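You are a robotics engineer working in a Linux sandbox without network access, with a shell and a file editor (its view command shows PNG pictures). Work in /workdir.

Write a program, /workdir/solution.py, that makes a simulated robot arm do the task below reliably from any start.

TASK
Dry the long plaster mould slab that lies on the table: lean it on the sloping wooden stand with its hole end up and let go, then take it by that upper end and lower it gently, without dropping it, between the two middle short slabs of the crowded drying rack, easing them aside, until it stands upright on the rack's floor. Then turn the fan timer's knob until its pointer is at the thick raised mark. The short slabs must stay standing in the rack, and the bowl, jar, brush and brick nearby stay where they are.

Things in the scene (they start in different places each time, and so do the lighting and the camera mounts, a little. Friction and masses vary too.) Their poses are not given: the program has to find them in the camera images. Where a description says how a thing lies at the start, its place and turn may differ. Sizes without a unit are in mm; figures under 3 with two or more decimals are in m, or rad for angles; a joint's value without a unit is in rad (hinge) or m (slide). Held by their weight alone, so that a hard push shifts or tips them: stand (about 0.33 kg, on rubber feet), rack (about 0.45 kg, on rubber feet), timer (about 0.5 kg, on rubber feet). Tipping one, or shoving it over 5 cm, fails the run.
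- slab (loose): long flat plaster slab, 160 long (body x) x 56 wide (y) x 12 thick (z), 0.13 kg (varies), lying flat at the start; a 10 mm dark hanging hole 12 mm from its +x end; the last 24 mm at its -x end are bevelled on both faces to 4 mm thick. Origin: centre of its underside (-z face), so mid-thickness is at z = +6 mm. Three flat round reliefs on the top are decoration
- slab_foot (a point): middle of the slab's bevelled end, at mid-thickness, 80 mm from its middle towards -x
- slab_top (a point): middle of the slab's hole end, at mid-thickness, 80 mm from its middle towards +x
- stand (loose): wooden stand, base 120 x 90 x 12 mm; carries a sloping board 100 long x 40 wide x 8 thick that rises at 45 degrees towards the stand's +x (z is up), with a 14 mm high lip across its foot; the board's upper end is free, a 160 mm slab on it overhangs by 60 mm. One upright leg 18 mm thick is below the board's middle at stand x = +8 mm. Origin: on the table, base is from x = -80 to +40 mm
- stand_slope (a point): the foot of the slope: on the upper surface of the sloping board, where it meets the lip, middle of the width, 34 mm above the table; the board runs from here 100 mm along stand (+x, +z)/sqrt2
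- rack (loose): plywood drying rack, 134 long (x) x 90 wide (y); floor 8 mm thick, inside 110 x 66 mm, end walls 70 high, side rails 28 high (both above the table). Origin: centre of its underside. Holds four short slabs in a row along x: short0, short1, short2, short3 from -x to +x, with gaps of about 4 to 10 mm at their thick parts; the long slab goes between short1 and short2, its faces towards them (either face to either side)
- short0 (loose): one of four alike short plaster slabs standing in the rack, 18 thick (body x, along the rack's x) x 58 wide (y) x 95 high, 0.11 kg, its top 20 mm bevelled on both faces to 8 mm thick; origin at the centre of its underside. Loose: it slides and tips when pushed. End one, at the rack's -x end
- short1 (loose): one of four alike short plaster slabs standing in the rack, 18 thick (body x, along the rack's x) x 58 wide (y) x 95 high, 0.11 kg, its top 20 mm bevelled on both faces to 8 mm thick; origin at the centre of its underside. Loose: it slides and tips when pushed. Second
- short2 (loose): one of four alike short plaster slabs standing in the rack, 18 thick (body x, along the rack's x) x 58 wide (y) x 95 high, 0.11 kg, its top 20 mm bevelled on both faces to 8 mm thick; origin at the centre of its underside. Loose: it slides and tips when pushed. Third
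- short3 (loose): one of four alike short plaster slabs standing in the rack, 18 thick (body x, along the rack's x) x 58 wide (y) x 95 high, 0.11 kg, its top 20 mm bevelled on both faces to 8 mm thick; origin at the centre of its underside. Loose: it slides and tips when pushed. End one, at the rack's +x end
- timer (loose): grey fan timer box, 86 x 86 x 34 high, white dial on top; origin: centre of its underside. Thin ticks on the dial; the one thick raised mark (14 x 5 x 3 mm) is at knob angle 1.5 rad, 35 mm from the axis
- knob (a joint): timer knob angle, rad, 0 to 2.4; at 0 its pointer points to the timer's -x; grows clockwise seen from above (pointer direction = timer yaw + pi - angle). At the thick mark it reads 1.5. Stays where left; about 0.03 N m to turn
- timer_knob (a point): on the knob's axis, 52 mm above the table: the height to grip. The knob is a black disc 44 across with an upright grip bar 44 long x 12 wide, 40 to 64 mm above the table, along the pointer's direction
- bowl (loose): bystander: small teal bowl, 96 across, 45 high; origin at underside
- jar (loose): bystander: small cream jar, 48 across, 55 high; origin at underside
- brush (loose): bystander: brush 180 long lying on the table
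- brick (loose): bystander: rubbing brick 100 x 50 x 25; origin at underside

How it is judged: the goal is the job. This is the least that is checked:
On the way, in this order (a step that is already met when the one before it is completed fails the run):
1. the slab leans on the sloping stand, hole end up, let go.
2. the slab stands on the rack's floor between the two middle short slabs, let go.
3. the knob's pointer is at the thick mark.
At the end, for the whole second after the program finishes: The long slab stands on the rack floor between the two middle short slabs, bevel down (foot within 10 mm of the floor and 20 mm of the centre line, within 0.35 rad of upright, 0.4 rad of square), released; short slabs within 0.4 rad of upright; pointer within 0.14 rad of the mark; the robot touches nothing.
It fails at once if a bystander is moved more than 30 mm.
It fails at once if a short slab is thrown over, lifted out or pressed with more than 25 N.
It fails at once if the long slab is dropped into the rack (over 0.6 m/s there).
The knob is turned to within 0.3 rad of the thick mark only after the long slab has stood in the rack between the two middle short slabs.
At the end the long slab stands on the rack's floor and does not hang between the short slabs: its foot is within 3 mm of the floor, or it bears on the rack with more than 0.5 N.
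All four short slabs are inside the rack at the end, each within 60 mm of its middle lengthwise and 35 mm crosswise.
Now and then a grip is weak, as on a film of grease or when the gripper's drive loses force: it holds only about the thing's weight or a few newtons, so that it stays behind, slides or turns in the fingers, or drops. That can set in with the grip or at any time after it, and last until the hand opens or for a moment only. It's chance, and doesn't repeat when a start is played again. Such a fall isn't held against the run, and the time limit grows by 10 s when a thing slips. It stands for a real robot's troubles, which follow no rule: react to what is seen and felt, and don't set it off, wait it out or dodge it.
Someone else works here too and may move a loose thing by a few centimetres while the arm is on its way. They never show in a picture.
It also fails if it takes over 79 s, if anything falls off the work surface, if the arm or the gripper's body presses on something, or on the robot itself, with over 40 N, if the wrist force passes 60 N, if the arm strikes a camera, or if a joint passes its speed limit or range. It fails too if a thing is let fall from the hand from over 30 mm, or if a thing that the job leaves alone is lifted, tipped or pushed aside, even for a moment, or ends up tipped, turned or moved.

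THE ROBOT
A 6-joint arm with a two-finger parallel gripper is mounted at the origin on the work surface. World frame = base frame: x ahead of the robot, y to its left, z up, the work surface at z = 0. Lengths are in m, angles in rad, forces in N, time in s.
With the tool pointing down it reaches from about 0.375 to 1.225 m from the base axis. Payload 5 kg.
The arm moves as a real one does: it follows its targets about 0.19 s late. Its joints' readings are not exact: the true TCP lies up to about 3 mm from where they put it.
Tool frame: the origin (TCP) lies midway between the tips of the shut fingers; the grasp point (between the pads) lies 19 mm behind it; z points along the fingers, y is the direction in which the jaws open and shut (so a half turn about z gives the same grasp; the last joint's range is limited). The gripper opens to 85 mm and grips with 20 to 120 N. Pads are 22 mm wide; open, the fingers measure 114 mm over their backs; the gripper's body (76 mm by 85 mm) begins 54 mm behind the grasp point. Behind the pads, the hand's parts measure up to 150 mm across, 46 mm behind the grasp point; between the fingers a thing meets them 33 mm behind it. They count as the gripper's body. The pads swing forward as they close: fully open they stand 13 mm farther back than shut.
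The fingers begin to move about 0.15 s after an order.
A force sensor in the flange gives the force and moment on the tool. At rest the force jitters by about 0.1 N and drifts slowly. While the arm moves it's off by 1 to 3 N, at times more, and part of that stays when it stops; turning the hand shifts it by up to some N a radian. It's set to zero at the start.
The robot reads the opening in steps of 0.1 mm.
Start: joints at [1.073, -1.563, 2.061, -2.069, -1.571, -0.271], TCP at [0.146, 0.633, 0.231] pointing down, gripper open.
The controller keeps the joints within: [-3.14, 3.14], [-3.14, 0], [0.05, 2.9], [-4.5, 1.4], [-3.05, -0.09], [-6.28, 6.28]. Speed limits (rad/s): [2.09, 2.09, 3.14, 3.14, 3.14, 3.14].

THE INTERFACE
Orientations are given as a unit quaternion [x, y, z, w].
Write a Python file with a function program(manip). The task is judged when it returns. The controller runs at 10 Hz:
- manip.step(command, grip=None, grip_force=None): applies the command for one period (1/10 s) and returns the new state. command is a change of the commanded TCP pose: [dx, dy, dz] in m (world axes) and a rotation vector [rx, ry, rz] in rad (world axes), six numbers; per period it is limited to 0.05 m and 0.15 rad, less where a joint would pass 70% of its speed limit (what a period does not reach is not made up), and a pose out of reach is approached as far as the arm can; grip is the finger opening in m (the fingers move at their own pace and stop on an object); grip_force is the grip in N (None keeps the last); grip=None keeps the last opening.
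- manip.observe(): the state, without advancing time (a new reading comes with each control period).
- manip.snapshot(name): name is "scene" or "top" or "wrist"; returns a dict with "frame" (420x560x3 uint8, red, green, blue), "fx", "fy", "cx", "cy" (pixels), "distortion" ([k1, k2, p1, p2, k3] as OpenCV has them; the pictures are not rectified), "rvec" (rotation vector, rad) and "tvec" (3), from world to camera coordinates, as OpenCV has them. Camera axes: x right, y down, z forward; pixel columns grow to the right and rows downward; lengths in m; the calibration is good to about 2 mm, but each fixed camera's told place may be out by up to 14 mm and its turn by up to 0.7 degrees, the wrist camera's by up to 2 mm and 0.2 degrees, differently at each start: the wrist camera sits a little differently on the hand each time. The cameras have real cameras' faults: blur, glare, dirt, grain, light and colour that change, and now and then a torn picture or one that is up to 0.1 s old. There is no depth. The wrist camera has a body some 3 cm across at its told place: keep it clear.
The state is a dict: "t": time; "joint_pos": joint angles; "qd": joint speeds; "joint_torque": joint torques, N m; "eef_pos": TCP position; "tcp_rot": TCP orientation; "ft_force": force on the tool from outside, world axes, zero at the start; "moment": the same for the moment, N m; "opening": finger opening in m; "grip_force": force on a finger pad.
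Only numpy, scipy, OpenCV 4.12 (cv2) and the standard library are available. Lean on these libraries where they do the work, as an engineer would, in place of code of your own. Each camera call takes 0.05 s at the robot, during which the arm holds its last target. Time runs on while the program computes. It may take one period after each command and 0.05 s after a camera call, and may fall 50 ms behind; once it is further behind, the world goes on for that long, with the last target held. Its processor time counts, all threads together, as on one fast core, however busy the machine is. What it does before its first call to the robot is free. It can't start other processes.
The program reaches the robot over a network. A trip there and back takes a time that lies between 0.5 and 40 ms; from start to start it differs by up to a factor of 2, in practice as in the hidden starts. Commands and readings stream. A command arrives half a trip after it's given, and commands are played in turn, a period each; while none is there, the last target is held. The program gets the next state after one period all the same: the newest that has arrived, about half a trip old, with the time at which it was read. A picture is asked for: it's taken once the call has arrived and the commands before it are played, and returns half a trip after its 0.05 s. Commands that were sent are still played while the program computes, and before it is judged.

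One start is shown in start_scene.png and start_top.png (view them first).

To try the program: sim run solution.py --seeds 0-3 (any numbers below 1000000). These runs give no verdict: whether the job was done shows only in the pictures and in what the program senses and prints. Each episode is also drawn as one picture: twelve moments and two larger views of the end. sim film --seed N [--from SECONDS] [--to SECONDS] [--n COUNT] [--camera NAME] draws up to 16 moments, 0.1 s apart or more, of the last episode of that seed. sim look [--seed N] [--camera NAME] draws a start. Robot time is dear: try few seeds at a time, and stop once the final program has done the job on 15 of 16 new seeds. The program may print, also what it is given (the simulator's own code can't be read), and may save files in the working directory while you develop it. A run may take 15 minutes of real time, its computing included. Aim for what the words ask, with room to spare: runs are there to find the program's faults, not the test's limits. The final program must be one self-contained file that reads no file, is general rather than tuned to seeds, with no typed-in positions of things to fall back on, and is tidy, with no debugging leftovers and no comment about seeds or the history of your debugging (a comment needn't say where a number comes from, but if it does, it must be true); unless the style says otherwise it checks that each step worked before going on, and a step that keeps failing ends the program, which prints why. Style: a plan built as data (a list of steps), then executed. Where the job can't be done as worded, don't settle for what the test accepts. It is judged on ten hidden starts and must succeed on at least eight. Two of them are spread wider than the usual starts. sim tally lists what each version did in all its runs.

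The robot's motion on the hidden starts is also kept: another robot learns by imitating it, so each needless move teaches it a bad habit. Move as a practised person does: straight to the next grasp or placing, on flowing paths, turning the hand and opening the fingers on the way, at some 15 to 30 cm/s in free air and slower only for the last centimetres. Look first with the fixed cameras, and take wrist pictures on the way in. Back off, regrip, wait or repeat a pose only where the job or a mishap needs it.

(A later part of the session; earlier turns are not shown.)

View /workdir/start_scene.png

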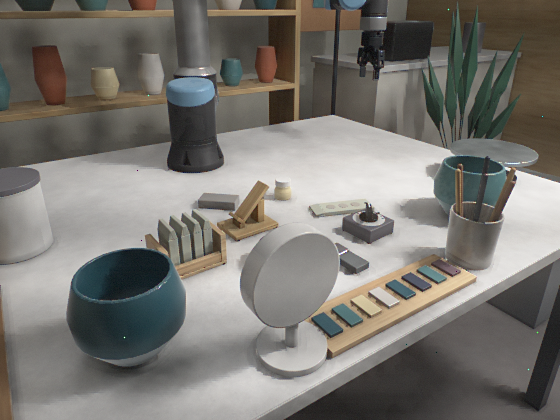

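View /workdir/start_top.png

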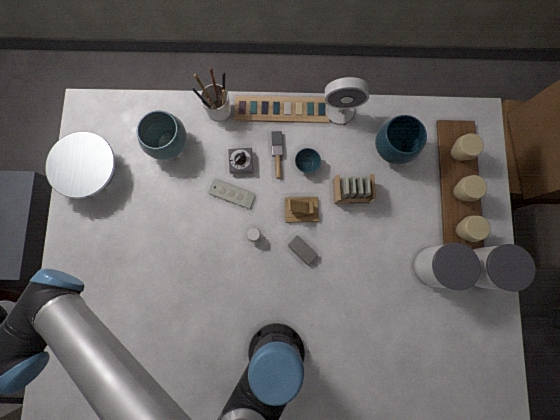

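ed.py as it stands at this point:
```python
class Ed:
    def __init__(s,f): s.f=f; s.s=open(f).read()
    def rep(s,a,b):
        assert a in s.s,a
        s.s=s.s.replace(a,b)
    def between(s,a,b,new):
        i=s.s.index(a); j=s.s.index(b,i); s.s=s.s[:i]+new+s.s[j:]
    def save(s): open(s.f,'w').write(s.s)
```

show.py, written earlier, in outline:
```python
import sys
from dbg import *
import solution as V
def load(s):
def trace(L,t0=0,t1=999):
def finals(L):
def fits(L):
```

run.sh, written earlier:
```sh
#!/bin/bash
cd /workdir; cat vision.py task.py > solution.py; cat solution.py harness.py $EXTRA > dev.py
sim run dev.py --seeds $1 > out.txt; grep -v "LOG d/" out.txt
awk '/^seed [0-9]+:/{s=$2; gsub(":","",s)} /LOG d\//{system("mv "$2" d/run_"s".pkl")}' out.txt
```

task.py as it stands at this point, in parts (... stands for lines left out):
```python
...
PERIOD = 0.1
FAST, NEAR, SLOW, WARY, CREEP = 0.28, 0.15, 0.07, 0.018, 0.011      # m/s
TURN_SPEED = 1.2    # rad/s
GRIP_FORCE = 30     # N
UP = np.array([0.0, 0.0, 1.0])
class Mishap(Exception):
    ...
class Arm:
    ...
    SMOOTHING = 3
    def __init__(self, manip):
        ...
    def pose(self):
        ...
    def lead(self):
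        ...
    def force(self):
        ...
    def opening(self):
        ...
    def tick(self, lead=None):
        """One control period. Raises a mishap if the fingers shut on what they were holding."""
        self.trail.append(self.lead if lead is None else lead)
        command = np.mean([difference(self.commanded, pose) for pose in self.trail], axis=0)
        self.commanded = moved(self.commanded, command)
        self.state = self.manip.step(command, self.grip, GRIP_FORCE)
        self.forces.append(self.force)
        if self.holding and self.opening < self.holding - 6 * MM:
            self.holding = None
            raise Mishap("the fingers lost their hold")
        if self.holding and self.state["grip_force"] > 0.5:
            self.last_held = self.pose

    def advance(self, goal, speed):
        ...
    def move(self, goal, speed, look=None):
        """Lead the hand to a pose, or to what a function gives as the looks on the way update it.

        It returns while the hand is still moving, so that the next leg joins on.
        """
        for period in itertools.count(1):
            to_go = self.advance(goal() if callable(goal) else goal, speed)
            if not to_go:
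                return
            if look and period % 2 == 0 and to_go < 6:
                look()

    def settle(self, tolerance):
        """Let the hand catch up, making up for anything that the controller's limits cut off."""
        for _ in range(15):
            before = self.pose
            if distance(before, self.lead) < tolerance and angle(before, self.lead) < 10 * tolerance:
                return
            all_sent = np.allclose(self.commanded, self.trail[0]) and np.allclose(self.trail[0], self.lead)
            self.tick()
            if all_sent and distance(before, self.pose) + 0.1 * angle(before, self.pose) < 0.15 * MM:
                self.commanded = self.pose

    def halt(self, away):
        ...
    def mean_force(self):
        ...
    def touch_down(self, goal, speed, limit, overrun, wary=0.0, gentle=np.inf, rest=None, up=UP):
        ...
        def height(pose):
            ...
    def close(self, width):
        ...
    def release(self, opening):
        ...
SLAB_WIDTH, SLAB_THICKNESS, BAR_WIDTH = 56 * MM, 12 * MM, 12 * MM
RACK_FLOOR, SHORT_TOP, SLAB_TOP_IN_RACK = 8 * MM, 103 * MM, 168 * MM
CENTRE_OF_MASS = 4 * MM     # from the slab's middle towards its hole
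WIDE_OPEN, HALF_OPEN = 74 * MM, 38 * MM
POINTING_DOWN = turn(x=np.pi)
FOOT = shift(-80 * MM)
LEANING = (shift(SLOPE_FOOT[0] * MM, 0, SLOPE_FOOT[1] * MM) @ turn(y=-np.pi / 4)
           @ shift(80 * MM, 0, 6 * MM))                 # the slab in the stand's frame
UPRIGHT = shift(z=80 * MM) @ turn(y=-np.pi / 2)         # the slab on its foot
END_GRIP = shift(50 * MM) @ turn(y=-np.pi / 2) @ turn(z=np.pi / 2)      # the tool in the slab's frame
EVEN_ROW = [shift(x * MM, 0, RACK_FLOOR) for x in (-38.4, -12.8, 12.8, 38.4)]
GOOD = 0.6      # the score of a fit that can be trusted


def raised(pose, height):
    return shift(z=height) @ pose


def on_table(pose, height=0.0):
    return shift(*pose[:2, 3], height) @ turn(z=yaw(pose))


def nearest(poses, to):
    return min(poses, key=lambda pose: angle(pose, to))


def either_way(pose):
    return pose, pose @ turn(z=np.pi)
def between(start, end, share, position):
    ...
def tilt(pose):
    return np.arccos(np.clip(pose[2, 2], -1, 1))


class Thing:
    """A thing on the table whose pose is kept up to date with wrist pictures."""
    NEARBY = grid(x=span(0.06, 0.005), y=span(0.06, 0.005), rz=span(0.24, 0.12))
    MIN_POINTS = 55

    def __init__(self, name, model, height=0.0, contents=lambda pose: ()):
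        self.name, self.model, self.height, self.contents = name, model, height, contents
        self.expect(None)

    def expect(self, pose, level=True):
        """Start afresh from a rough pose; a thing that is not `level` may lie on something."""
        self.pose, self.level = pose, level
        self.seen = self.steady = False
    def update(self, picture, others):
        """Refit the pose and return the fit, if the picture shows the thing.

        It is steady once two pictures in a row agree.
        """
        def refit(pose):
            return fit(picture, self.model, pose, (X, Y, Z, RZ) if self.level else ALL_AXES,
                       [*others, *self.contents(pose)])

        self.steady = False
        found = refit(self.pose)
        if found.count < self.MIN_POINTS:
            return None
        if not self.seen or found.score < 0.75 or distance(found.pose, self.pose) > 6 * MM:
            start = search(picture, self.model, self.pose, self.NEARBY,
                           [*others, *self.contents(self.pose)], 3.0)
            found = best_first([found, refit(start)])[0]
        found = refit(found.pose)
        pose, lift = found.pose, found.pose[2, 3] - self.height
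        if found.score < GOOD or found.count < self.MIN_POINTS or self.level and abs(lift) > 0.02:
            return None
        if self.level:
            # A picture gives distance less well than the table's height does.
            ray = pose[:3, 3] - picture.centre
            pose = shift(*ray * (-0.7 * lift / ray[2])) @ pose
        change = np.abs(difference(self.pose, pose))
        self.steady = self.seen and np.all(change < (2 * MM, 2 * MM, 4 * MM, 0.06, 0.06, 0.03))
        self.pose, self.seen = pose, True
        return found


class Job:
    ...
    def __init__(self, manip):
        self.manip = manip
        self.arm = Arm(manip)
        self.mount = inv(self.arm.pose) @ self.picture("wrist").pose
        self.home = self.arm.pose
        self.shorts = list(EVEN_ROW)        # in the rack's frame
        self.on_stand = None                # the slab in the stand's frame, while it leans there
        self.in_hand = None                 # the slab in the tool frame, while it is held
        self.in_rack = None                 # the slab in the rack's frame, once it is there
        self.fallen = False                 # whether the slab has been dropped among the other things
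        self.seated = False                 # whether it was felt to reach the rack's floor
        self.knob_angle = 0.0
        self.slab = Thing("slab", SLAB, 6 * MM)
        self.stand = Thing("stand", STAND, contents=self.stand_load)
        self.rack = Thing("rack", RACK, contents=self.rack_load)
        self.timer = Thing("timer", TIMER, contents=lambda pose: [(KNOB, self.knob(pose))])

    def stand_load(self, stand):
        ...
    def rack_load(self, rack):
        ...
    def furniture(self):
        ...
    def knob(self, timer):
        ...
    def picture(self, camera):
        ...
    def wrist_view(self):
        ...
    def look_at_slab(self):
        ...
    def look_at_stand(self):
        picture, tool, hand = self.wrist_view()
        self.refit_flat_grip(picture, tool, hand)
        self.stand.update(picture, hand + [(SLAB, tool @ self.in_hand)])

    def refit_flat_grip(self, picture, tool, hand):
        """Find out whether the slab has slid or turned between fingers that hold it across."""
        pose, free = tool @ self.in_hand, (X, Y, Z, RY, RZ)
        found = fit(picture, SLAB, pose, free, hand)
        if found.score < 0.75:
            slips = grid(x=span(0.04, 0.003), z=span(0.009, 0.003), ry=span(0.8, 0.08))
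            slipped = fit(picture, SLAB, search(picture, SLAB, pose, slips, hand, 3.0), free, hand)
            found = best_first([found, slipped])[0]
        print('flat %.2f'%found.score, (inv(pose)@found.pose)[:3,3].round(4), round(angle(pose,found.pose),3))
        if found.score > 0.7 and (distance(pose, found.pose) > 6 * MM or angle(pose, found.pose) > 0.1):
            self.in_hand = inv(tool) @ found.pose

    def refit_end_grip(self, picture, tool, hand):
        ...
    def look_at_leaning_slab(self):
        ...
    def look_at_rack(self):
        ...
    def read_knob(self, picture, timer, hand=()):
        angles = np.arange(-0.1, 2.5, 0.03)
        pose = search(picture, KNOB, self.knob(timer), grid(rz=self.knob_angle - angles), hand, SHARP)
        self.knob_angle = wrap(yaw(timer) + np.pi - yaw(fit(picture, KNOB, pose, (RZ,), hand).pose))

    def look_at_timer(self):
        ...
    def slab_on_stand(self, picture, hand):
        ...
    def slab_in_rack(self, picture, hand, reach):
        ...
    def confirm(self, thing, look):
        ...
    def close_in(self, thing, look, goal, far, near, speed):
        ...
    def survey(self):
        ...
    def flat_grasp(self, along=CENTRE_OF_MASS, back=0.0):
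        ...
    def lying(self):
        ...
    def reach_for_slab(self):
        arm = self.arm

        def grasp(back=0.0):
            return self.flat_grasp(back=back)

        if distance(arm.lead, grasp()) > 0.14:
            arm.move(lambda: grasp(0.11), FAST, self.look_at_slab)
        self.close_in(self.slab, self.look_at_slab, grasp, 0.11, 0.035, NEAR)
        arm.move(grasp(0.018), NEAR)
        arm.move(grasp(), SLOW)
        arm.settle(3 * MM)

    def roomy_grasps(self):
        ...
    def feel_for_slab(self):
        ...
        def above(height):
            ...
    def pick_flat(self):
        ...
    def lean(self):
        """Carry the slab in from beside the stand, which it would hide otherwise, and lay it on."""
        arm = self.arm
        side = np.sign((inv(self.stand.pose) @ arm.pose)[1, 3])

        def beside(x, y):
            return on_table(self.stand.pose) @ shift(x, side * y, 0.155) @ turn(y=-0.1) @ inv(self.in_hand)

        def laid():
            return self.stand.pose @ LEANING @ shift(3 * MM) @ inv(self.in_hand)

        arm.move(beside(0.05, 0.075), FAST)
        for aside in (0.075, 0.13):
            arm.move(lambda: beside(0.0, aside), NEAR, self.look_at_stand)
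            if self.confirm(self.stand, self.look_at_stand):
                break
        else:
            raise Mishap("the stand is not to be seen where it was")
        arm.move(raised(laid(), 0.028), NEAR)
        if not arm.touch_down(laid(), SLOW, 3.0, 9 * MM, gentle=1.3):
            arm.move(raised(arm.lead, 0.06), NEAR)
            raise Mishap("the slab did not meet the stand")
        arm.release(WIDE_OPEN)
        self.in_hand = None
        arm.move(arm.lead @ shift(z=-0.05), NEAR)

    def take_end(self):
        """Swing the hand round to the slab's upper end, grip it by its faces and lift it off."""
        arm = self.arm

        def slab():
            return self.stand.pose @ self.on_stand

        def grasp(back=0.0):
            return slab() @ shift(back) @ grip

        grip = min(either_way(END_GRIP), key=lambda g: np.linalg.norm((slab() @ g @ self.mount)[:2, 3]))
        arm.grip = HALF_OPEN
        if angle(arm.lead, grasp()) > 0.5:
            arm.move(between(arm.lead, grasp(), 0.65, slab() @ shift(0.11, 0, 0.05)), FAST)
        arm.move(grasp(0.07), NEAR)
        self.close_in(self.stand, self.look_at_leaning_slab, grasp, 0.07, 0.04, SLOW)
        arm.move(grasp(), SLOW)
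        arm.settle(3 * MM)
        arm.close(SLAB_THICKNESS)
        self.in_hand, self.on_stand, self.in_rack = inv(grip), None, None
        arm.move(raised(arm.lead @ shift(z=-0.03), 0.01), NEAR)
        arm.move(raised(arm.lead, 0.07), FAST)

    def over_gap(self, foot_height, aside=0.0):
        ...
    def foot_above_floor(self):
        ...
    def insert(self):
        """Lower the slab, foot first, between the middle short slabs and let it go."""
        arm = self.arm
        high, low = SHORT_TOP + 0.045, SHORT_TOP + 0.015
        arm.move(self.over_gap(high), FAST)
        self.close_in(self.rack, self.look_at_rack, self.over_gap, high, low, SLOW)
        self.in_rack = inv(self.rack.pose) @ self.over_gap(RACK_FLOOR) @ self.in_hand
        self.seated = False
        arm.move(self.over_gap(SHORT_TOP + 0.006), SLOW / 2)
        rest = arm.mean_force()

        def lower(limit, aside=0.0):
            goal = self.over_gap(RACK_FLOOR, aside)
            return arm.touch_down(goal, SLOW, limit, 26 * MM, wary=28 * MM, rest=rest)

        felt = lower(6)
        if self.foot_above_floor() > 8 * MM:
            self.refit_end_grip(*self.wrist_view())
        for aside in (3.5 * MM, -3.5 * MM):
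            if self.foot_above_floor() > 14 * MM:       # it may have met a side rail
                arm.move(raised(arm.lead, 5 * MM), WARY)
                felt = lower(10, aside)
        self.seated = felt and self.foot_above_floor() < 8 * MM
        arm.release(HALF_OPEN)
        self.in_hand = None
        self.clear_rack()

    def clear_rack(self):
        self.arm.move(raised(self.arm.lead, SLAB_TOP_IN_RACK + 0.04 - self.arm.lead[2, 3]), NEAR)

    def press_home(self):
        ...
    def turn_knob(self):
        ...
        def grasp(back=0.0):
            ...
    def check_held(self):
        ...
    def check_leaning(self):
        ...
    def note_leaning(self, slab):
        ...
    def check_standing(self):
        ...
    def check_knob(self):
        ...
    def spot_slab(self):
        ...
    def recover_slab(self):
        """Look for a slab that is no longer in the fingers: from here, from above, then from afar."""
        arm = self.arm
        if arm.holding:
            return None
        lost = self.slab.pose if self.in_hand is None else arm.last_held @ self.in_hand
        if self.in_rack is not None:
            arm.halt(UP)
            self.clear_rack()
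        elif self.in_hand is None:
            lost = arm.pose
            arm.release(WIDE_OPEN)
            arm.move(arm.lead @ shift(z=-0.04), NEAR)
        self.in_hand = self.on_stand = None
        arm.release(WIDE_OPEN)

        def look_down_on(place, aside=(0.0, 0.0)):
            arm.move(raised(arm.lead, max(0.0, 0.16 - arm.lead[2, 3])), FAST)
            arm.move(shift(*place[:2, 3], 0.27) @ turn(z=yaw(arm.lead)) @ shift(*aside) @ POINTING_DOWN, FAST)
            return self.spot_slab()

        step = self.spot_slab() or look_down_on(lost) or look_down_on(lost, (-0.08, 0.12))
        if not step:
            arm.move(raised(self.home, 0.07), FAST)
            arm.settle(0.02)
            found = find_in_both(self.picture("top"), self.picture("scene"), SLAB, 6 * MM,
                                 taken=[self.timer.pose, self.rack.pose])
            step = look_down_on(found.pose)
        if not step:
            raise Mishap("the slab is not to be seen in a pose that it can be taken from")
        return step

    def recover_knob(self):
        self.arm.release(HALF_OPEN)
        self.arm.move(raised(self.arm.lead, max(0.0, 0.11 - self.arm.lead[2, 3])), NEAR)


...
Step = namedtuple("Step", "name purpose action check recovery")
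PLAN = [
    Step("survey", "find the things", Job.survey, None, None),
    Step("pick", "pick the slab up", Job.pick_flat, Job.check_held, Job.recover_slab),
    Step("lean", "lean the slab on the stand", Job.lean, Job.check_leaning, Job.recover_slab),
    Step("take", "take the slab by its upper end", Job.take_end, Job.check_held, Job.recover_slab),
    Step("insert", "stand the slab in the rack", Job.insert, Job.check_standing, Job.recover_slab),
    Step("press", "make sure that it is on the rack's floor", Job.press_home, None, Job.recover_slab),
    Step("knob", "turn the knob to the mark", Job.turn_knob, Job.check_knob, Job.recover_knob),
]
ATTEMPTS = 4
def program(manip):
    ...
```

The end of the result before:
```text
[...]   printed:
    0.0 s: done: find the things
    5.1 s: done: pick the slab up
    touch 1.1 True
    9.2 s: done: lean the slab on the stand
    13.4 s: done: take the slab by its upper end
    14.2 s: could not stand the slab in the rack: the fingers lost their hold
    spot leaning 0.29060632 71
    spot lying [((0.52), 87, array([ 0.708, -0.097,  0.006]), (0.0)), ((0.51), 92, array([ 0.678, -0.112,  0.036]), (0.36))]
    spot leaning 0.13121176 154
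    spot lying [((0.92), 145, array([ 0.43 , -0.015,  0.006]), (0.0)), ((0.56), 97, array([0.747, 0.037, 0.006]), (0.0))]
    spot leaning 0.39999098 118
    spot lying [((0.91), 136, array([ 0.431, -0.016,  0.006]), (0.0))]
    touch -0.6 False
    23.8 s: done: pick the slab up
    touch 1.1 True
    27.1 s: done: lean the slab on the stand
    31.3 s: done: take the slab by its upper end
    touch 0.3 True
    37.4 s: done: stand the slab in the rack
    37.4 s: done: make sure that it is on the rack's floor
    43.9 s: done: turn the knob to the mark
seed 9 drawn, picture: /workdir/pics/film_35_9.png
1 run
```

```bash
cd /workdir; python3 show.py 8 "range(11,26)" | sed -n 9,26p | cut -c1-200
```

View /workdir/pics/a.png

```text
11  7.71 z114 STAND 0.92 n60 [510.8 -36.5  -1.1] 1.593 | SLAB 0.55 n73 [679.1 125.5  44.1] 0.609
12  9.18 z269 STAND 0.88 n280 [512.9 -36.   -5.2] 1.596 | SLAB 0.44 n144 [657.1 -31.6  36.1] 0.384
13 10.42 z137 STAND 0.85 n257 [512.2 -36.2  -3.3] 1.599 | SLAB 0.45 n142 [506.6 -13.6  71.7] 3.070
14 16.48 z146 SLAB 0.85 n79 [431.  -19.7 158.1] 1.506 | STAND 0.46 n59 [511.6 -37.5  -2.9] 1.593
15 16.75 z155 SLAB 0.86 n74 [429.8 -19.2 168. ] 1.511 | STAND 0.39 n53 [510.8 -36.4   0.2] 1.596
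16 16.92 z157 SLAB 0.87 n74 [431.2 -29.6 165.8] 1.532 | STAND 0.28 n47 [511.2 -36.5  -1.4] 1.581
17 17.08 z161 SLAB 0.87 n74 [433.2 -34.6 162. ] 1.561 | STAND 0.09 n28 [512.6 -38.8  -0.1] 1.634
18 17.24 z164 SLAB 0.88 n74 [434.9 -36.8 159.6] 1.582 | STAND -0.10 n14 [511.6 -35.2  -1. ] 1.591
19 17.41 z165 SLAB 0.88 n74 [435.8 -37.7 158.6] 1.593 | STAND -0.03 n14 [511.8 -35.4  -1. ] 1.601
20 17.57 z166 SLAB 0.88 n74 [436.1 -37.8 157.8] 1.597 | STAND -0.03 n14 [511.8 -34.7  -1. ] 1.595
21 17.94 z166 SLAB 0.88 n74 [433.4 -37.9 158.3] 1.598 | STAND 0.03 n15 [511.9 -34.9  -1. ] 1.599
22 18.20 z166 SLAB 0.88 n74 [415.9 -38.5 158.4] 1.597 | STAND 0.00 n3 [511.5 -35.5  -1. ] 1.599
23 18.37 z166 SLAB 0.88 n74 [400.2 -38.9 158.2] 1.597 | STAND 0.00 n28 [511.5 -36.3  -0.9] 1.637
24 18.53 z166 SLAB 0.88 n74 [389.1 -39.1 158.1] 1.597 | STAND 0.00 n0 [511.5 -35.5  -1. ] 1.599
25 18.70 z166 SLAB 0.88 n74 [383.1 -39.3 158.5] 1.597 | STAND 0.00 n0 [511.5 -35.5  -1. ] 1.599
26 18.86 z166 SLAB 0.88 n74 [381.5 -39.3 158.4] 1.598 | STAND 0.00 n0 [511.5 -35.5  -1. ] 1.599
27 19.52 z166 SLAB 0.88 n74 [418.5  -7.6 158.3] 1.598 | STAND 0.00 n2 [511.5 -35.5  -1. ] 1.599
28 19.69 z166 SLAB 0.88 n74 [431.5  -5.5 157.3] 1.598 | STAND 0.00 n6 [511.5 -35.5  -1. ] 1.599
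```

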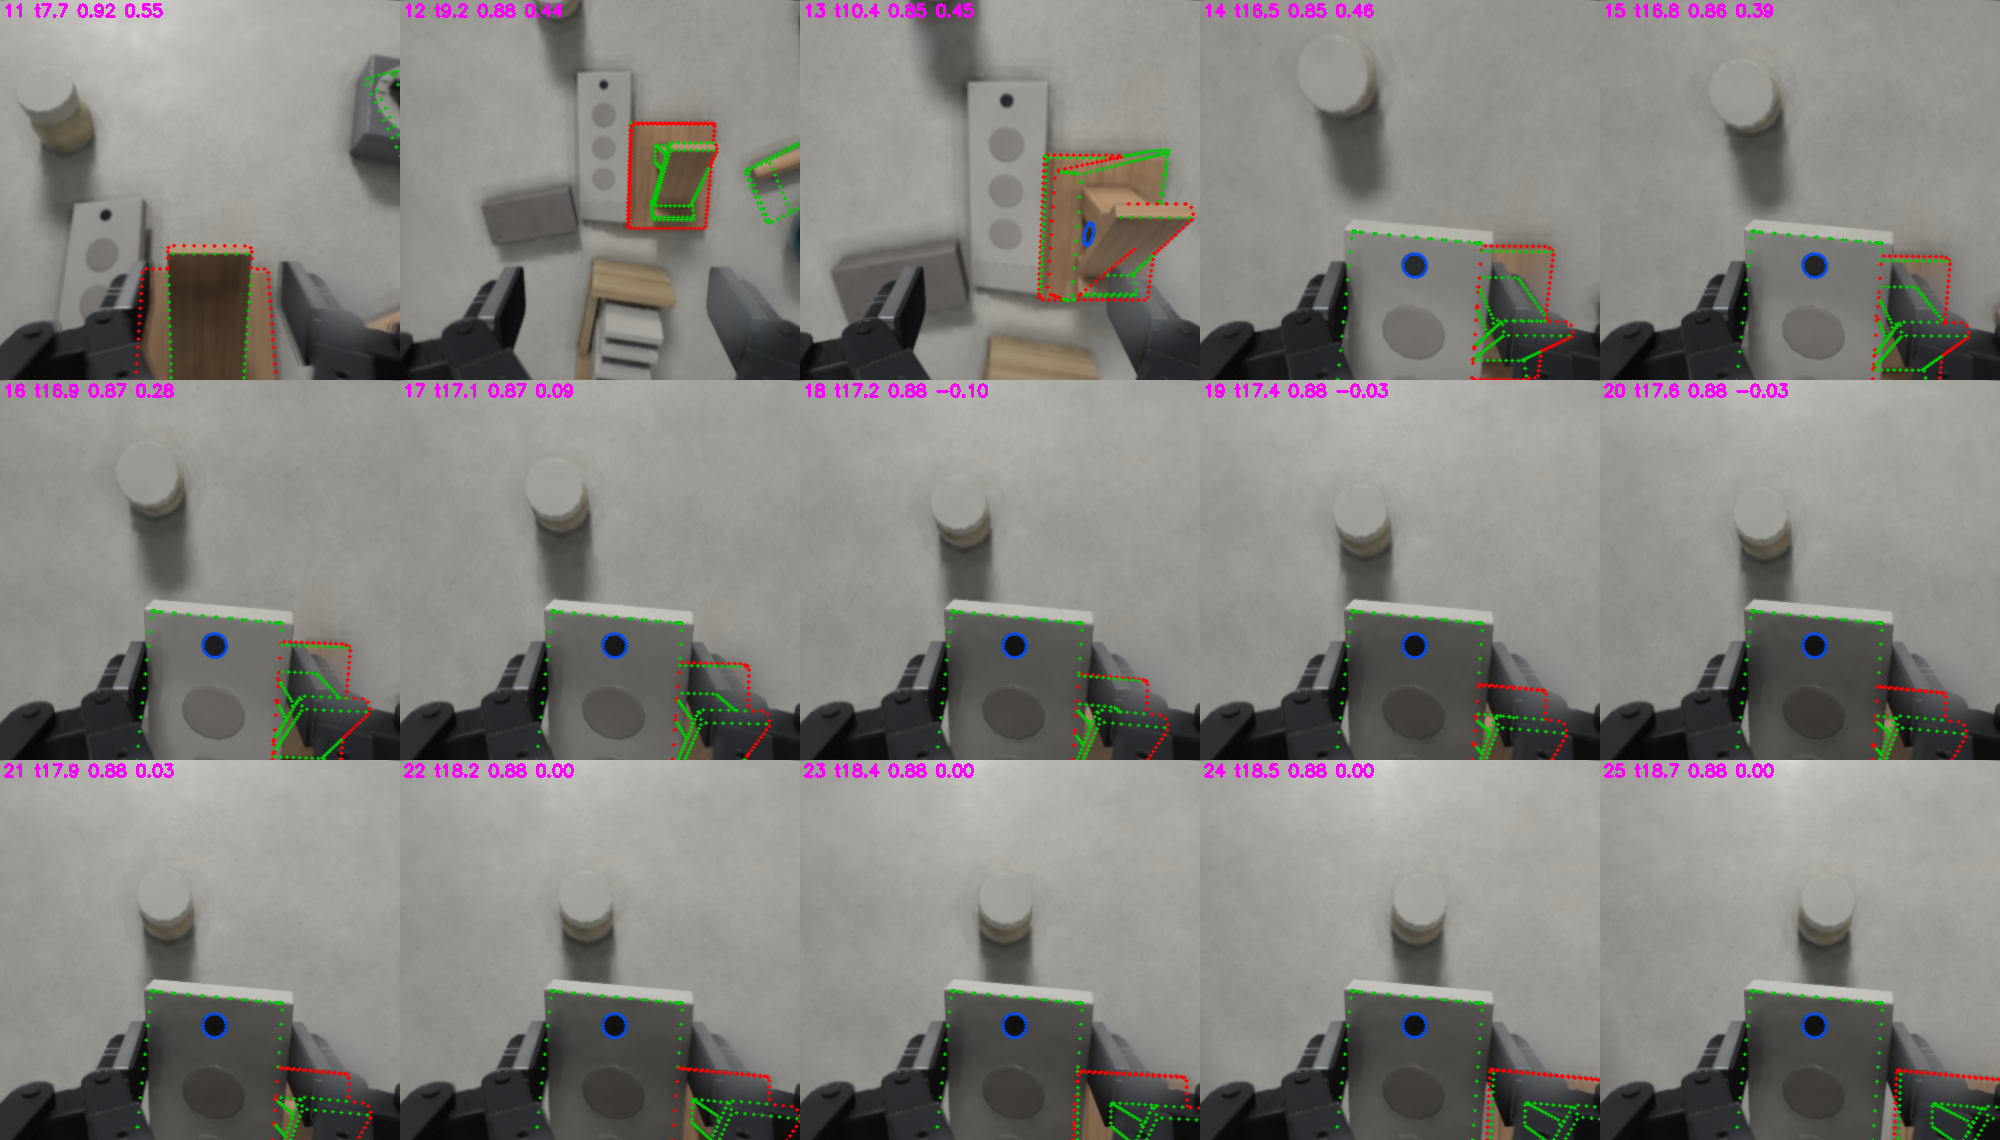

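```bash
cd /workdir && python3 - <<'E'
from ed import *
e=Ed('task.py')
e.rep('''        self.commanded = moved(self.commanded, command)
''','''        command /= max(1, np.linalg.norm(command[:3]) / 0.049, np.linalg.norm(command[3:]) / 0.148)
        self.commanded = moved(self.commanded, command)
''')
e.rep("and to_go < 6:","and to_go < 5:")
e.rep("    MIN_POINTS = 55\n","")
e.rep('''    def __init__(self, name, model, height=0.0, contents=lambda pose: ()):
        self.name, self.model, self.height, self.contents = name, model, height, contents
''','''    def __init__(self, name, model, min_points, height=0.0, contents=lambda pose: ()):
        self.name, self.model, self.min_points = name, model, min_points
        self.height, self.contents = height, contents
''')
e.s=e.s.replace("self.MIN_POINTS","self.min_points")
e.rep('"slab", SLAB, 6','"slab", SLAB, 95, 6'); e.rep('"stand", STAND,','"stand", STAND, 60,'); e.rep('"rack", RACK,','"rack", RACK, 120,'); e.rep('"timer", TIMER,','"timer", TIMER, 130,')
e.rep('''        self.knob_angle = wrap(yaw(timer) + np.pi - yaw(fit(picture, KNOB, pose, (RZ,), hand).pose))
''','''        found = fit(picture, KNOB, pose, (RZ,), hand)
        if found.count > 70:
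            self.knob_angle = wrap(yaw(timer) + np.pi - yaw(found.pose))
''')
e.rep('''        self.close_in(self.slab, self.look_at_slab, grasp, 0.11, 0.035, NEAR)
''','''        if not self.slab.seen and not self.confirm(self.slab, self.look_at_slab):
            raise Mishap("the slab is not to be seen where it was")
        self.close_in(self.slab, self.look_at_slab, grasp, 0.11, 0.035, NEAR)
''')
e.between("        side = np.sign(","        def laid():",'''        side = np.sign((inv(self.stand.pose) @ arm.pose)[1, 3])
        if radius(self.stand.pose @ shift(y=side * 0.075)) < MIN_RADIUS:
            side = -side

        def beside(x, y):
            hand = on_table(self.stand.pose) @ shift(x, side * y) @ turn(y=-0.1) @ POINTING_DOWN
            return within_reach(raised(hand, 0.14 - lowest(hand @ self.in_hand)))

''')
e.between("        if not arm.touch_down(laid()","        arm.release(WIDE_OPEN)",'''        felt = arm.touch_down(laid(), SLOW, 4, 9 * MM, gentle=1.3)
        if not felt or distance(arm.pose, laid()) > 10 * MM:
            arm.move(raised(arm.lead, 0.06), NEAR)
            raise Mishap("the slab did not meet the stand where it should")
''')
e.rep("def nearest(",'''def radius(pose):
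    return np.hypot(*pose[:2, 3])


def within_reach(pose):
    return shift(*pose[:2, 3] * max(0.0, MIN_RADIUS / radius(pose) - 1)) @ pose


def nearest(''')
e.rep("GOOD = 0.6 ","MIN_RADIUS = 0.39   # how near to its base the arm can bring the hand, with a margin\nGOOD = 0.6 ")
e.rep("np.linalg.norm((slab() @ g @ self.mount)[:2, 3])","radius(slab() @ g @ self.mount)")
e.rep('''        arm.move(self.over_gap(high), FAST)
''','''        self.in_rack = inv(self.rack.pose) @ self.over_gap(RACK_FLOOR) @ self.in_hand
        self.seated = False
        arm.move(self.over_gap(high), FAST)
''')
e.rep('''@ self.in_hand
        self.seated = False
        arm.move(self.over_gap(SHORT''','''@ self.in_hand
        arm.move(self.over_gap(SHORT''')
e.rep("self.arm.move(raised(self.arm.lead, SLAB_TOP_IN_RACK + 0.04 - self.arm.lead[2, 3]), NEAR)","self.arm.rise_to(SLAB_TOP_IN_RACK + 0.04, NEAR)")
e.rep("    def settle(",'''    def rise_to(self, height, speed):
        if self.lead[2, 3] < height:
            self.move(raised(self.lead, height - self.lead[2, 3]), speed)

    def settle(''')
e.rep("arm.move(raised(arm.lead, max(0.0, 0.16 - arm.lead[2, 3])), FAST)","arm.rise_to(0.16, FAST)")
e.rep("self.arm.move(raised(self.arm.lead, max(0.0, 0.11 - self.arm.lead[2, 3])), NEAR)","self.arm.rise_to(0.11, NEAR)")
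e.rep("arm.move(shift(*place[:2, 3], 0.27) @ turn(z=yaw(arm.lead)) @ shift(*aside) @ POINTING_DOWN, FAST)","""above = shift(*place[:2, 3], 0.27) @ turn(z=yaw(arm.lead)) @ shift(*aside)
            arm.move(within_reach(above @ POINTING_DOWN), FAST)""")
e.between("        lost = self.slab.pose if","        self.in_hand = self.on_stand = None",'''        lost = arm.pose if self.in_hand is None else arm.last_held @ self.in_hand
        if self.in_rack is not None and distance(on_table(lost), on_table(self.rack.pose)) > 0.04:
            self.in_rack = None
        if self.in_rack is not None:
            if arm.lead[2, 3] < arm.pose[2, 3]:
                arm.halt(UP)
            self.clear_rack()
        elif self.in_hand is None:
            arm.release(WIDE_OPEN)
            arm.move(arm.lead @ shift(z=-0.04), NEAR)
''')
e.rep("pose, free = tool @ self.in_hand, (X, Y, Z, RY, RZ)","pose, free = tool @ self.in_hand, (X, Y, Z, RY, RZ)")
e.save()
E
echo "[('lean',17)]" > inject.txt; EXTRA=inject.py ./run.sh 8 | grep -v -e slide| sed 's/np.float[0-9]*//g'; ./run.sh 12-19 | grep -v -e "done:" -e printed -e drawn | sed 's/np.float[0-9]*//g; s/(forces.*limit)//'
```

```text
seed 8: ran (38.8 s, 0.92 s of it while the program computed)
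  peaks (forces smoothed over 0.04 s; joint_speed as a share of its limit): {'wrist_N': 28.75, 'joint_speed': 0.48}; upsets: ['slab was moved 16 mm at 2.3 s']
  printed:
    0.0 s: done: find the things
    4.9 s: done: pick the slab up
    flat 0.89 [-0.002   0.0001 -0.0004] 0.002
    flat 0.87 [-0.0021  0.0004 -0.0013] 0.01
    flat 0.92 [-0.0024  0.0009 -0.0006] 0.016
    7.3 s: could not lean the slab on the stand: the fingers lost their hold
    spot leaning 0.121895745 94
    spot lying [((0.53), 140, array([0.408, 0.082, 0.006]), (0.0)), ((0.44), 105, array([0.643, 0.028, 0.045]), (0.59))]
    spot leaning 0.13450742 129
    spot lying [((0.86), 137, array([ 0.437, -0.046,  0.006]), (0.0)), ((0.48), 112, array([ 0.683, -0.039,  0.006]), (0.0))]
    spot leaning 0.18319882 154
    spot lying [((0.88), 136, array([ 0.436, -0.046,  0.006]), (0.0)), ((0.34), 102, array([ 0.49 , -0.09 ,  0.043]), (0.56))]
    touch -0.5 False
    16.2 s: done: pick the slab up
    flat 0.98 [-0.0021 -0.     -0.0069] 0.062
    flat 0.98 [-0.0004 -0.0004 -0.    ] 0.009
    touch -7.4 True
    20.2 s: done: lean the slab on the stand
    24.5 s: done: take the slab by its upper end
    touch -0.6 True
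    30.8 s: done: stand the slab in the rack
    30.8 s: done: make sure that it is on the rack's floor
    37.5 s: done: turn the knob to the mark
seed 8 drawn, picture: /workdir/pics/film_36_8.png
1 run
seed 12: ran (27.12 s, 0.59 s of it while the program computed)
  peaks : {'wrist_N': 27.72, 'joint_speed': 0.41}
    flat 0.93 [ 0.0001 -0.0003  0.0007] 0.007
    flat 0.90 [ 0.0001 -0.0008 -0.0009] 0.012
    flat 0.89 [ 0.0001 -0.0009 -0.001 ] 0.011
    touch 0.0 True
    slide 9 0.72 0.69
    slide -2 0.71 0.71
    slide 9 0.73 0.65
    touch -0.6 True
seed 13: ran (30.55 s, 0.62 s of it while the program computed)
  peaks : {'wrist_N': 28.7, 'joint_speed': 0.46}; upsets: ['slab was moved 32 mm at 2.3 s']
    flat 0.85 [-0.0014 -0.001   0.0016] 0.038
    flat 0.86 [-0.0009 -0.0015  0.0001] 0.007
    flat 0.85 [-0.0008 -0.0015 -0.0001] 0.009
    flat 0.84 [-0.0009 -0.0014  0.0001] 0.006
    touch -0.1 True
    13.5 s: could not stand the slab in the rack: the fingers lost their hold
    spot leaning 0.8197407 162
    slide 9 0.81 0.78
    slide 0 0.80 0.80
    slide -1 0.77 0.77
    touch 4.4 True
seed 14: ran (27.58 s, 0.65 s of it while the program computed)
  peaks : {'wrist_N': 22.74, 'joint_speed': 0.44}
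    flat 0.95 [-0.0014 -0.0009  0.0005] 0.024
    flat 0.95 [-0.0013 -0.001   0.0004] 0.027
    flat 0.94 [-0.0014 -0.0014 -0.0019] 0.027
    touch 1.0 True
    slide 0 0.80 0.80
    slide -1 0.85 0.85
    slide -1 0.87 0.87
    touch -0.4 True
seed 15: ran (27.82 s, 0.61 s of it while the program computed)
  peaks : {'wrist_N': 31.54, 'joint_speed': 0.52}
    flat 0.87 [-0.0009  0.0009 -0.002 ] 0.034
    flat 0.89 [-0.0009  0.0006 -0.0015] 0.037
    flat 0.90 [-0.0009  0.0005 -0.0009] 0.043
    touch 2.1 True
    slide 1 0.84 0.84
    slide 1 0.82 0.82
    slide 1 0.82 0.82
    touch -9.1 True
seed 16: ran (27.97 s, 0.6 s of it while the program computed)
  peaks : {'wrist_N': 20.89, 'joint_speed': 0.49}; upsets: ['slab was moved 20 mm at 2.5 s']
    flat 0.85 [-0.001  -0.0004 -0.002 ] 0.023
    flat 0.83 [-0.0009 -0.0006 -0.0014] 0.025
    flat 0.86 [-0.0009 -0.0006 -0.002 ] 0.023
    touch -1.1 True
    slide -3 0.75 0.75
    slide -3 0.82 0.82
    slide -3 0.84 0.84
    touch 1.7 True
seed 17: ran (27.82 s, 0.58 s of it while the program computed)
  peaks : {'wrist_N': 22.99, 'joint_speed': 0.42}
    flat 0.93 [-0.0012 -0.0002  0.0002] 0.026
    flat 0.92 [-0.0009 -0.0004  0.0016] 0.047
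    flat 0.88 [-0.0009 -0.0004  0.0017] 0.045
    touch 1.1 True
    slide 0 0.88 0.88
    slide 0 0.87 0.87
    slide 0 0.87 0.87
    touch -0.4 True
seed 18: ran (31.83 s, 0.62 s of it while the program computed)
  peaks : {'wrist_N': 23.2, 'joint_speed': 0.45}; upsets: ['slab was moved 35 mm at 2.5 s']
    flat 0.89 [-0.0003 -0.0007  0.0008] 0.009
    flat 0.87 [-0.0004 -0.0013 -0.0011] 0.025
    flat 0.88 [-0.0008 -0.0019  0.0003] 0.016
    touch -1.1 True
    13.7 s: could not stand the slab in the rack: the fingers lost their hold
    spot leaning 0.768512 160
    slide 2 0.82 0.82
    slide 0 0.83 0.83
    slide 0 0.84 0.84
    touch -0.6 True
seed 19: ran (28.76 s, 0.77 s of it while the program computed)
  peaks : {'wrist_N': 30.15, 'joint_speed': 0.4}
    flat 0.89 [-0.0029  0.0004 -0.0001] 0.043
    flat 0.84 [-0.0023  0.0012 -0.0007] 0.023
    flat 0.89 [-0.0026  0.0013  0.0006] 0.039
    flat 0.90 [-0.0027  0.0009  0.0003] 0.037
    touch -1.1 True
    slide -1 0.86 0.86
    slide 2 0.86 0.86
    slide 1 0.90 0.90
    touch -1.5 True
8 run
```

```bash
cd /workdir; python3 -c "
from show import *; trace(load(15),13,14); trace(load(15),17,21.5); L=load(13); print([(round(r['t'],1),round(r['grip_force'])) for r,*_ in L['states'] if 16<r['t']<23]); L=load(19); fits(L)" | cut -c1-150
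cat > ends.py <<'E'
import sys,re,cv2,numpy as np
from show import *
txt=open('out.txt').read(); ims=[]
for s,f in re.findall(r'seed (\d+) drawn, picture: (\S+)',txt):
    im=cv2.imread(f)[...,::-1]; L=load(s)
    a=cv2.resize(im[450:675,900:1200][60:170,50:250],(400,220),interpolation=cv2.INTER_CUBIC)
    b=cv2.resize(im[675:,:600][120:330,200:440],(250,220))
    i=max(x[0] for x in L['fits'] if x[1]=='SLAB'); c=cv2.resize(L['shots'][i][1]['frame'][40:330,150:430],(212,220))
    t=np.ascontiguousarray(np.hstack([a,c,b])); cv2.putText(t,s,(3,20),0,.7,(255,0,255),2); ims.append(t)
sheet(ims,2,'pics/e.png')
E
python3 ends.py
```

View /workdir/pics/e.png

```text
13.00 [522.7  10.  175.1] F [-0.9 -0.2 -2.3] op 11.5 gf 34 v 27 insert/move/advance
13.10 [522.3   7.4 198.3] F [-2.9  0.3 -1.5] op 11.5 gf 34 v 25 insert/move/advance
13.20 [519.8  -3.9 218.3] F [-2.1  2.7  1.4] op 11.5 gf 34 v 29 insert/move/advance
13.30 [514.8 -24.  231. ] F [-0.1 -0.  -0. ] op 11.5 gf 34 v 29 insert/move/advance
13.40 [508.8 -49.3 238.8] F [-3.2 -0.1 -2.1] op 11.5 gf 34 v 29 insert/move/advance
13.50 [502.6 -76.3 244.9] F [-3.6  0.5 -4. ] op 11.5 gf 34 v 29 insert/move/advance
13.60 [ 496.4 -103.9  250.3] F [-2.1 -2.5 -2.5] op 11.5 gf 34 v 29 insert/move/advance
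13.70 [ 490.3 -131.8  255.7] F [-2.2 -3.1 -3.7] op 11.5 gf 34 v 29 insert/move/advance
13.80 [ 484.3 -159.6  261.1] F [-3.  -1.4  1. ] op 11.5 gf 34 v 29 insert/move/advance
13.90 [ 478.3 -187.2  266.4] F [-3.5 -1.2 -0.5] op 11.5 gf 34 v 19 insert/close_in/move/advance
14.00 [ 473.  -210.9  270.2] F [-3.8 -2.7  0.5] op 11.5 gf 34 v 10 insert/close_in/move/advance
17.09 [ 466.6 -249.   152.7] F [-2.4 -1.  -0.3] op 11.5 gf 34 v 2 insert/lower/touch_down
17.19 [ 466.6 -249.   150.9] F [-2.6 -1.4 -0.5] op 11.5 gf 34 v 2 insert/lower/touch_down
17.29 [ 466.6 -249.   149.1] F [-2.7 -1.3 -0.6] op 11.5 gf 34 v 2 insert/lower/touch_down
17.39 [ 466.6 -249.   147.3] F [-3.1 -2.3 -0.3] op 11.5 gf 34 v 2 insert/lower/touch_down
17.49 [ 466.6 -249.   145.5] F [-2.3 -2.1 -0.5] op 11.5 gf 34 v 2 insert/lower/touch_down
17.59 [ 466.6 -249.   143.8] F [-2.2 -1.6 -0. ] op 11.5 gf 34 v 1 insert/lower/touch_down
17.69 [ 466.6 -249.   142.4] F [-2.4 -0.7 -0.3] op 11.5 gf 34 v 1 insert/lower/touch_down
17.79 [ 466.6 -249.   141.1] F [-2.4 -0.7  0.1] op 11.5 gf 34 v 1 insert/lower/touch_down
17.89 [ 466.6 -249.   139.9] F [-2.6 -0.7  0.4] op 11.5 gf 34 v 1 insert/lower/touch_down
17.99 [ 466.6 -249.   138.8] F [-2.8 -0.6  0.9] op 11.5 gf 34 v 1 insert/lower/touch_down
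18.09 [ 466.7 -249.   137.7] F [-2.2 -0.5  0.5] op 11.5 gf 34 v 1 insert/lower/touch_down
18.19 [ 466.7 -249.   136.6] F [-3.3 -1.1  3.1] op 11.5 gf 35 v 1 insert/lower/touch_down
18.29 [ 466.8 -249.1  135.7] F [-3.  -0.5  4.7] op 11.5 gf 36 v 1 insert/lower/touch_down
18.39 [ 466.8 -249.2  134.6] F [-2.8 -0.9  4.5] op 11.5 gf 37 v 1 insert/lower/touch_down
18.49 [ 466.8 -249.2  133.5] F [-3.1 -0.5  4.7] op 11.5 gf 39 v 1 insert/lower/touch_down
18.59 [ 466.8 -249.2  132.4] F [-3.7 -0.2  4.6] op 11.5 gf 40 v 1 insert/lower/touch_down
18.69 [ 466.8 -249.2  131.3] F [-3.1 -0.7  5. ] op 11.5 gf 42 v 1 insert/lower/touch_down
18.79 [ 466.8 -249.2  130.3] F [-3.5 -0.2  5.1] op 11.5 gf 44 v 1 insert/lower/touch_down
18.89 [ 466.8 -249.2  129.1] F [-3.4  0.5  5.2] op 11.5 gf 45 v 1 insert/lower/touch_down
18.99 [ 467.1 -249.4  128.4] F [-6.9  2.1 22.5] op 11.5 gf 47 v 1 insert/lower/touch_down
19.09 [ 467.5 -249.9  128.4] F [-9.2  5.3 30.3] op 11.5 gf 49 v 6 insert/lower/touch_down/halt
19.19 [ 467.  -249.4  128.9] F [-2.6 -1.2 -0.7] op 11.5 gf 44 v 3 insert/release
19.29 [ 467.  -249.4  129.2] F [-2.8 -1.5  0.8] op 16.2 gf 0 v 0 insert/release
19.39 [ 467.1 -249.4  128.9] F [-2.6 -1.1  0.7] op 31.0 gf 0 v 0 insert/release
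19.49 [ 467.  -249.4  129. ] F [-2.1 -0.9  0.2] op 37.9 gf 0 v 5 insert/clear_rack/rise_to/move/advance
19.59 [ 467.  -249.3  131.4] F [-3.  -1.  -0.8] op 37.9 gf 0 v 11 insert/clear_rack/rise_to/move/advance
19.69 [ 467.  -249.3  138. ] F [-2.  -1.  -0.6] op 37.9 gf 0 v 16 insert/clear_rack/rise_to/move/advance
19.79 [ 467.1 -249.4  149.3] F [-3.6 -1.5 -0.2] op 37.9 gf 0 v 16 insert/clear_rack/rise_to/move/advance
19.89 [ 467.2 -249.6  163.5] F [-3.  -1.5 -0.6] op 37.9 gf 0 v 16 insert/clear_rack/rise_to/move/advance
20.06 [ 467.6 -249.4  185.3] F [-2.9 -1.9 -0.1] op 37.9 gf 0 v 13 turn_knob/move/advance
20.16 [ 469.3 -245.2  193.9] F [-2.6 -2.3  1. ] op 37.9 gf 0 v 19 turn_knob/move/advance
20.26 [ 474.  -234.6  200.3] F [-2.7 -2.5  1.9] op 37.9 gf 0 v 28 turn_knob/move/advance
20.36 [ 482.1 -216.6  202.2] F [-3.2 -0.8  0.2] op 37.9 gf 0 v 28 turn_knob/move/advance
20.46 [ 492.  -194.1  201.1] F [-3.1 -0.9 -0.9] op 37.9 gf 0 v 28 turn_knob/move/advance
20.56 [ 502.6 -169.8  198.9] F [-3.6 -2.6  2.1] op 37.9 gf 0 v 28 turn_knob/move/advance
20.66 [ 513.5 -144.9  196.3] F [-3.8 -3.   2.3] op 37.9 gf 0 v 28 turn_knob/move/advance
20.76 [ 524.4 -119.8  193.6] F [-2.3 -2.   0.1] op 37.9 gf 0 v 28 turn_knob/move/advance
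20.86 [535.3 -94.5 190.9] F [-2.7 -0.3  1.8] op 37.9 gf 0 v 28 turn_knob/move/advance
20.96 [546.3 -69.3 188.1] F [-1.2 -0.6  0.3] op 37.9 gf 0 v 28 turn_knob/move/advance
21.06 [557.3 -44.  185.3] F [-1.3 -1.9  0.4] op 37.9 gf 0 v 28 turn_knob/move/advance
21.16 [568.2 -18.8 182.6] F [-4.6 -3.2  0.8] op 37.9 gf 0 v 28 turn_knob/move/advance
21.32 [583.6  17.4 178.5] F [-3.7 -2.6  1.2] op 37.9 gf 0 v 27 turn_knob/move/advance
21.43 [591.8  35.9 176.5] F [-1.3 -0.2 -0.3] op 37.9 gf 0 v 26 turn_knob/move/advance
[(16.0, 0), (16.1, 0), (16.2, 0), (16.3, 0), (16.4, 0), (16.5, 29), (16.6, 29), (16.7, 29), (16.8, 29), (16.9, 29), (17.0, 29), (17.1, 29), (17.2, 29)
 3  2.41 z148 SLAB 0.77 n95 [471.7 290.3   6.7] 1.365
 4  2.67 z132 SLAB 0.75 n139 [474.6 289.2   0.4] 1.382
 5  3.04 z108 SLAB 0.81 n162 [475.8 288.3  -1.5] 1.399
 6  3.31 z 82 SLAB 0.79 n135 [475.6 289.6   1.8] 1.414
 7  3.48 z 64 SLAB 0.73 n135 [475.5 289.6   0. ] 1.413
 8  6.43 z142 SLAB 0.89 n84 [477.8  40.3 145.8] 1.616 | STAND 0.09 n37 [554.4 -17.9  -0.6] 1.662
 9  6.60 z145 SLAB 0.84 n84 [477.6  10.7 149.4] 1.622 | STAND 0.75 n40 [544.3 -35.3  -3.5] 1.637
10  6.77 z145 SLAB 0.89 n84 [478.2  -9.8 151.6] 1.625 | STAND 0.83 n61 [544.3 -35.3  -3.6] 1.639
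11  6.93 z146 SLAB 0.90 n84 [479.3 -22.9 151.5] 1.633 | STAND 0.89 n66 [543.3 -36.6  -1.2] 1.638
12  9.70 z106 SLAB 0.96 n106 [542.1 -27.2  91.5] 1.646
13 11.66 z180 STAND 0.78 n218 [545.  -35.8  -4.4] 1.648 | SLAB 0.75 n125 [544.4 -26.5  92.9] 1.655
14 11.93 z169 STAND 0.74 n226 [545.1 -36.5  -5. ] 1.641 | SLAB 0.69 n126 [543.6 -26.6  92.5] 1.648
15 15.29 z272 RACK 0.82 n236 [ 526.1 -278.4   -2. ] 1.540 | SHORT 0.66 n118 [ 525.8 -292.2    6. ] 1.540 | SHORT 0.61 n129 [ 528.1 -268.5    6. ] 1.54
16 15.56 z265 RACK 0.86 n213 [ 526.2 -278.5   -1.4] 1.538 | SHORT 0.68 n130 [ 525.7 -291.7    6.6] 1.538 | SHORT 0.75 n84 [ 527.7 -267.5    6.6] 1.538
17 15.82 z256 RACK 0.85 n211 [ 526.3 -278.5   -1.7] 1.540 | SHORT 0.62 n130 [ 525.6 -291.5    6.3] 1.540 | SHORT 0.67 n96 [ 527.4 -267.9    6.3] 1.540
18 20.58 z175 SLAB 0.82 n105 [ 526.3 -278.5   83.7] 3.111
19 22.05 z181 TIMER 0.76 n190 [644.6 185.1  -5.5] -0.240 | KNOB 0.67 n107 [644.6 185.1  -5.5] 2.585
20 22.32 z176 TIMER 0.83 n205 [644.1 183.7  -4.9] -0.243 | KNOB 0.69 n106 [644.1 183.7  -4.9] 2.610
21 22.68 z162 TIMER 0.86 n182 [643.2 181.7  -3.6] -0.242 | KNOB 0.76 n107 [643.2 181.7  -3.6] 2.680
22 22.95 z136 TIMER 0.87 n180 [643.1 181.1  -3.3] -0.236 | KNOB 0.81 n108 [643.1 181.1  -3.3] 2.680
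23 23.11 z119 TIMER 0.85 n177 [643.1 181.   -3.2] -0.238 | KNOB 0.81 n108 [643.1 181.   -3.2] 2.682
24 26.98 z 73 TIMER 0.85 n153 [641.8 180.6  -3.2] -0.246 | KNOB 0.77 n107 [641.8 180.6  -3.2] 1.403
25 27.14 z 90 TIMER 0.84 n162 [641.8 180.7  -3.1] -0.247 | KNOB 0.72 n107 [641.8 180.7  -3.1] 1.402
```

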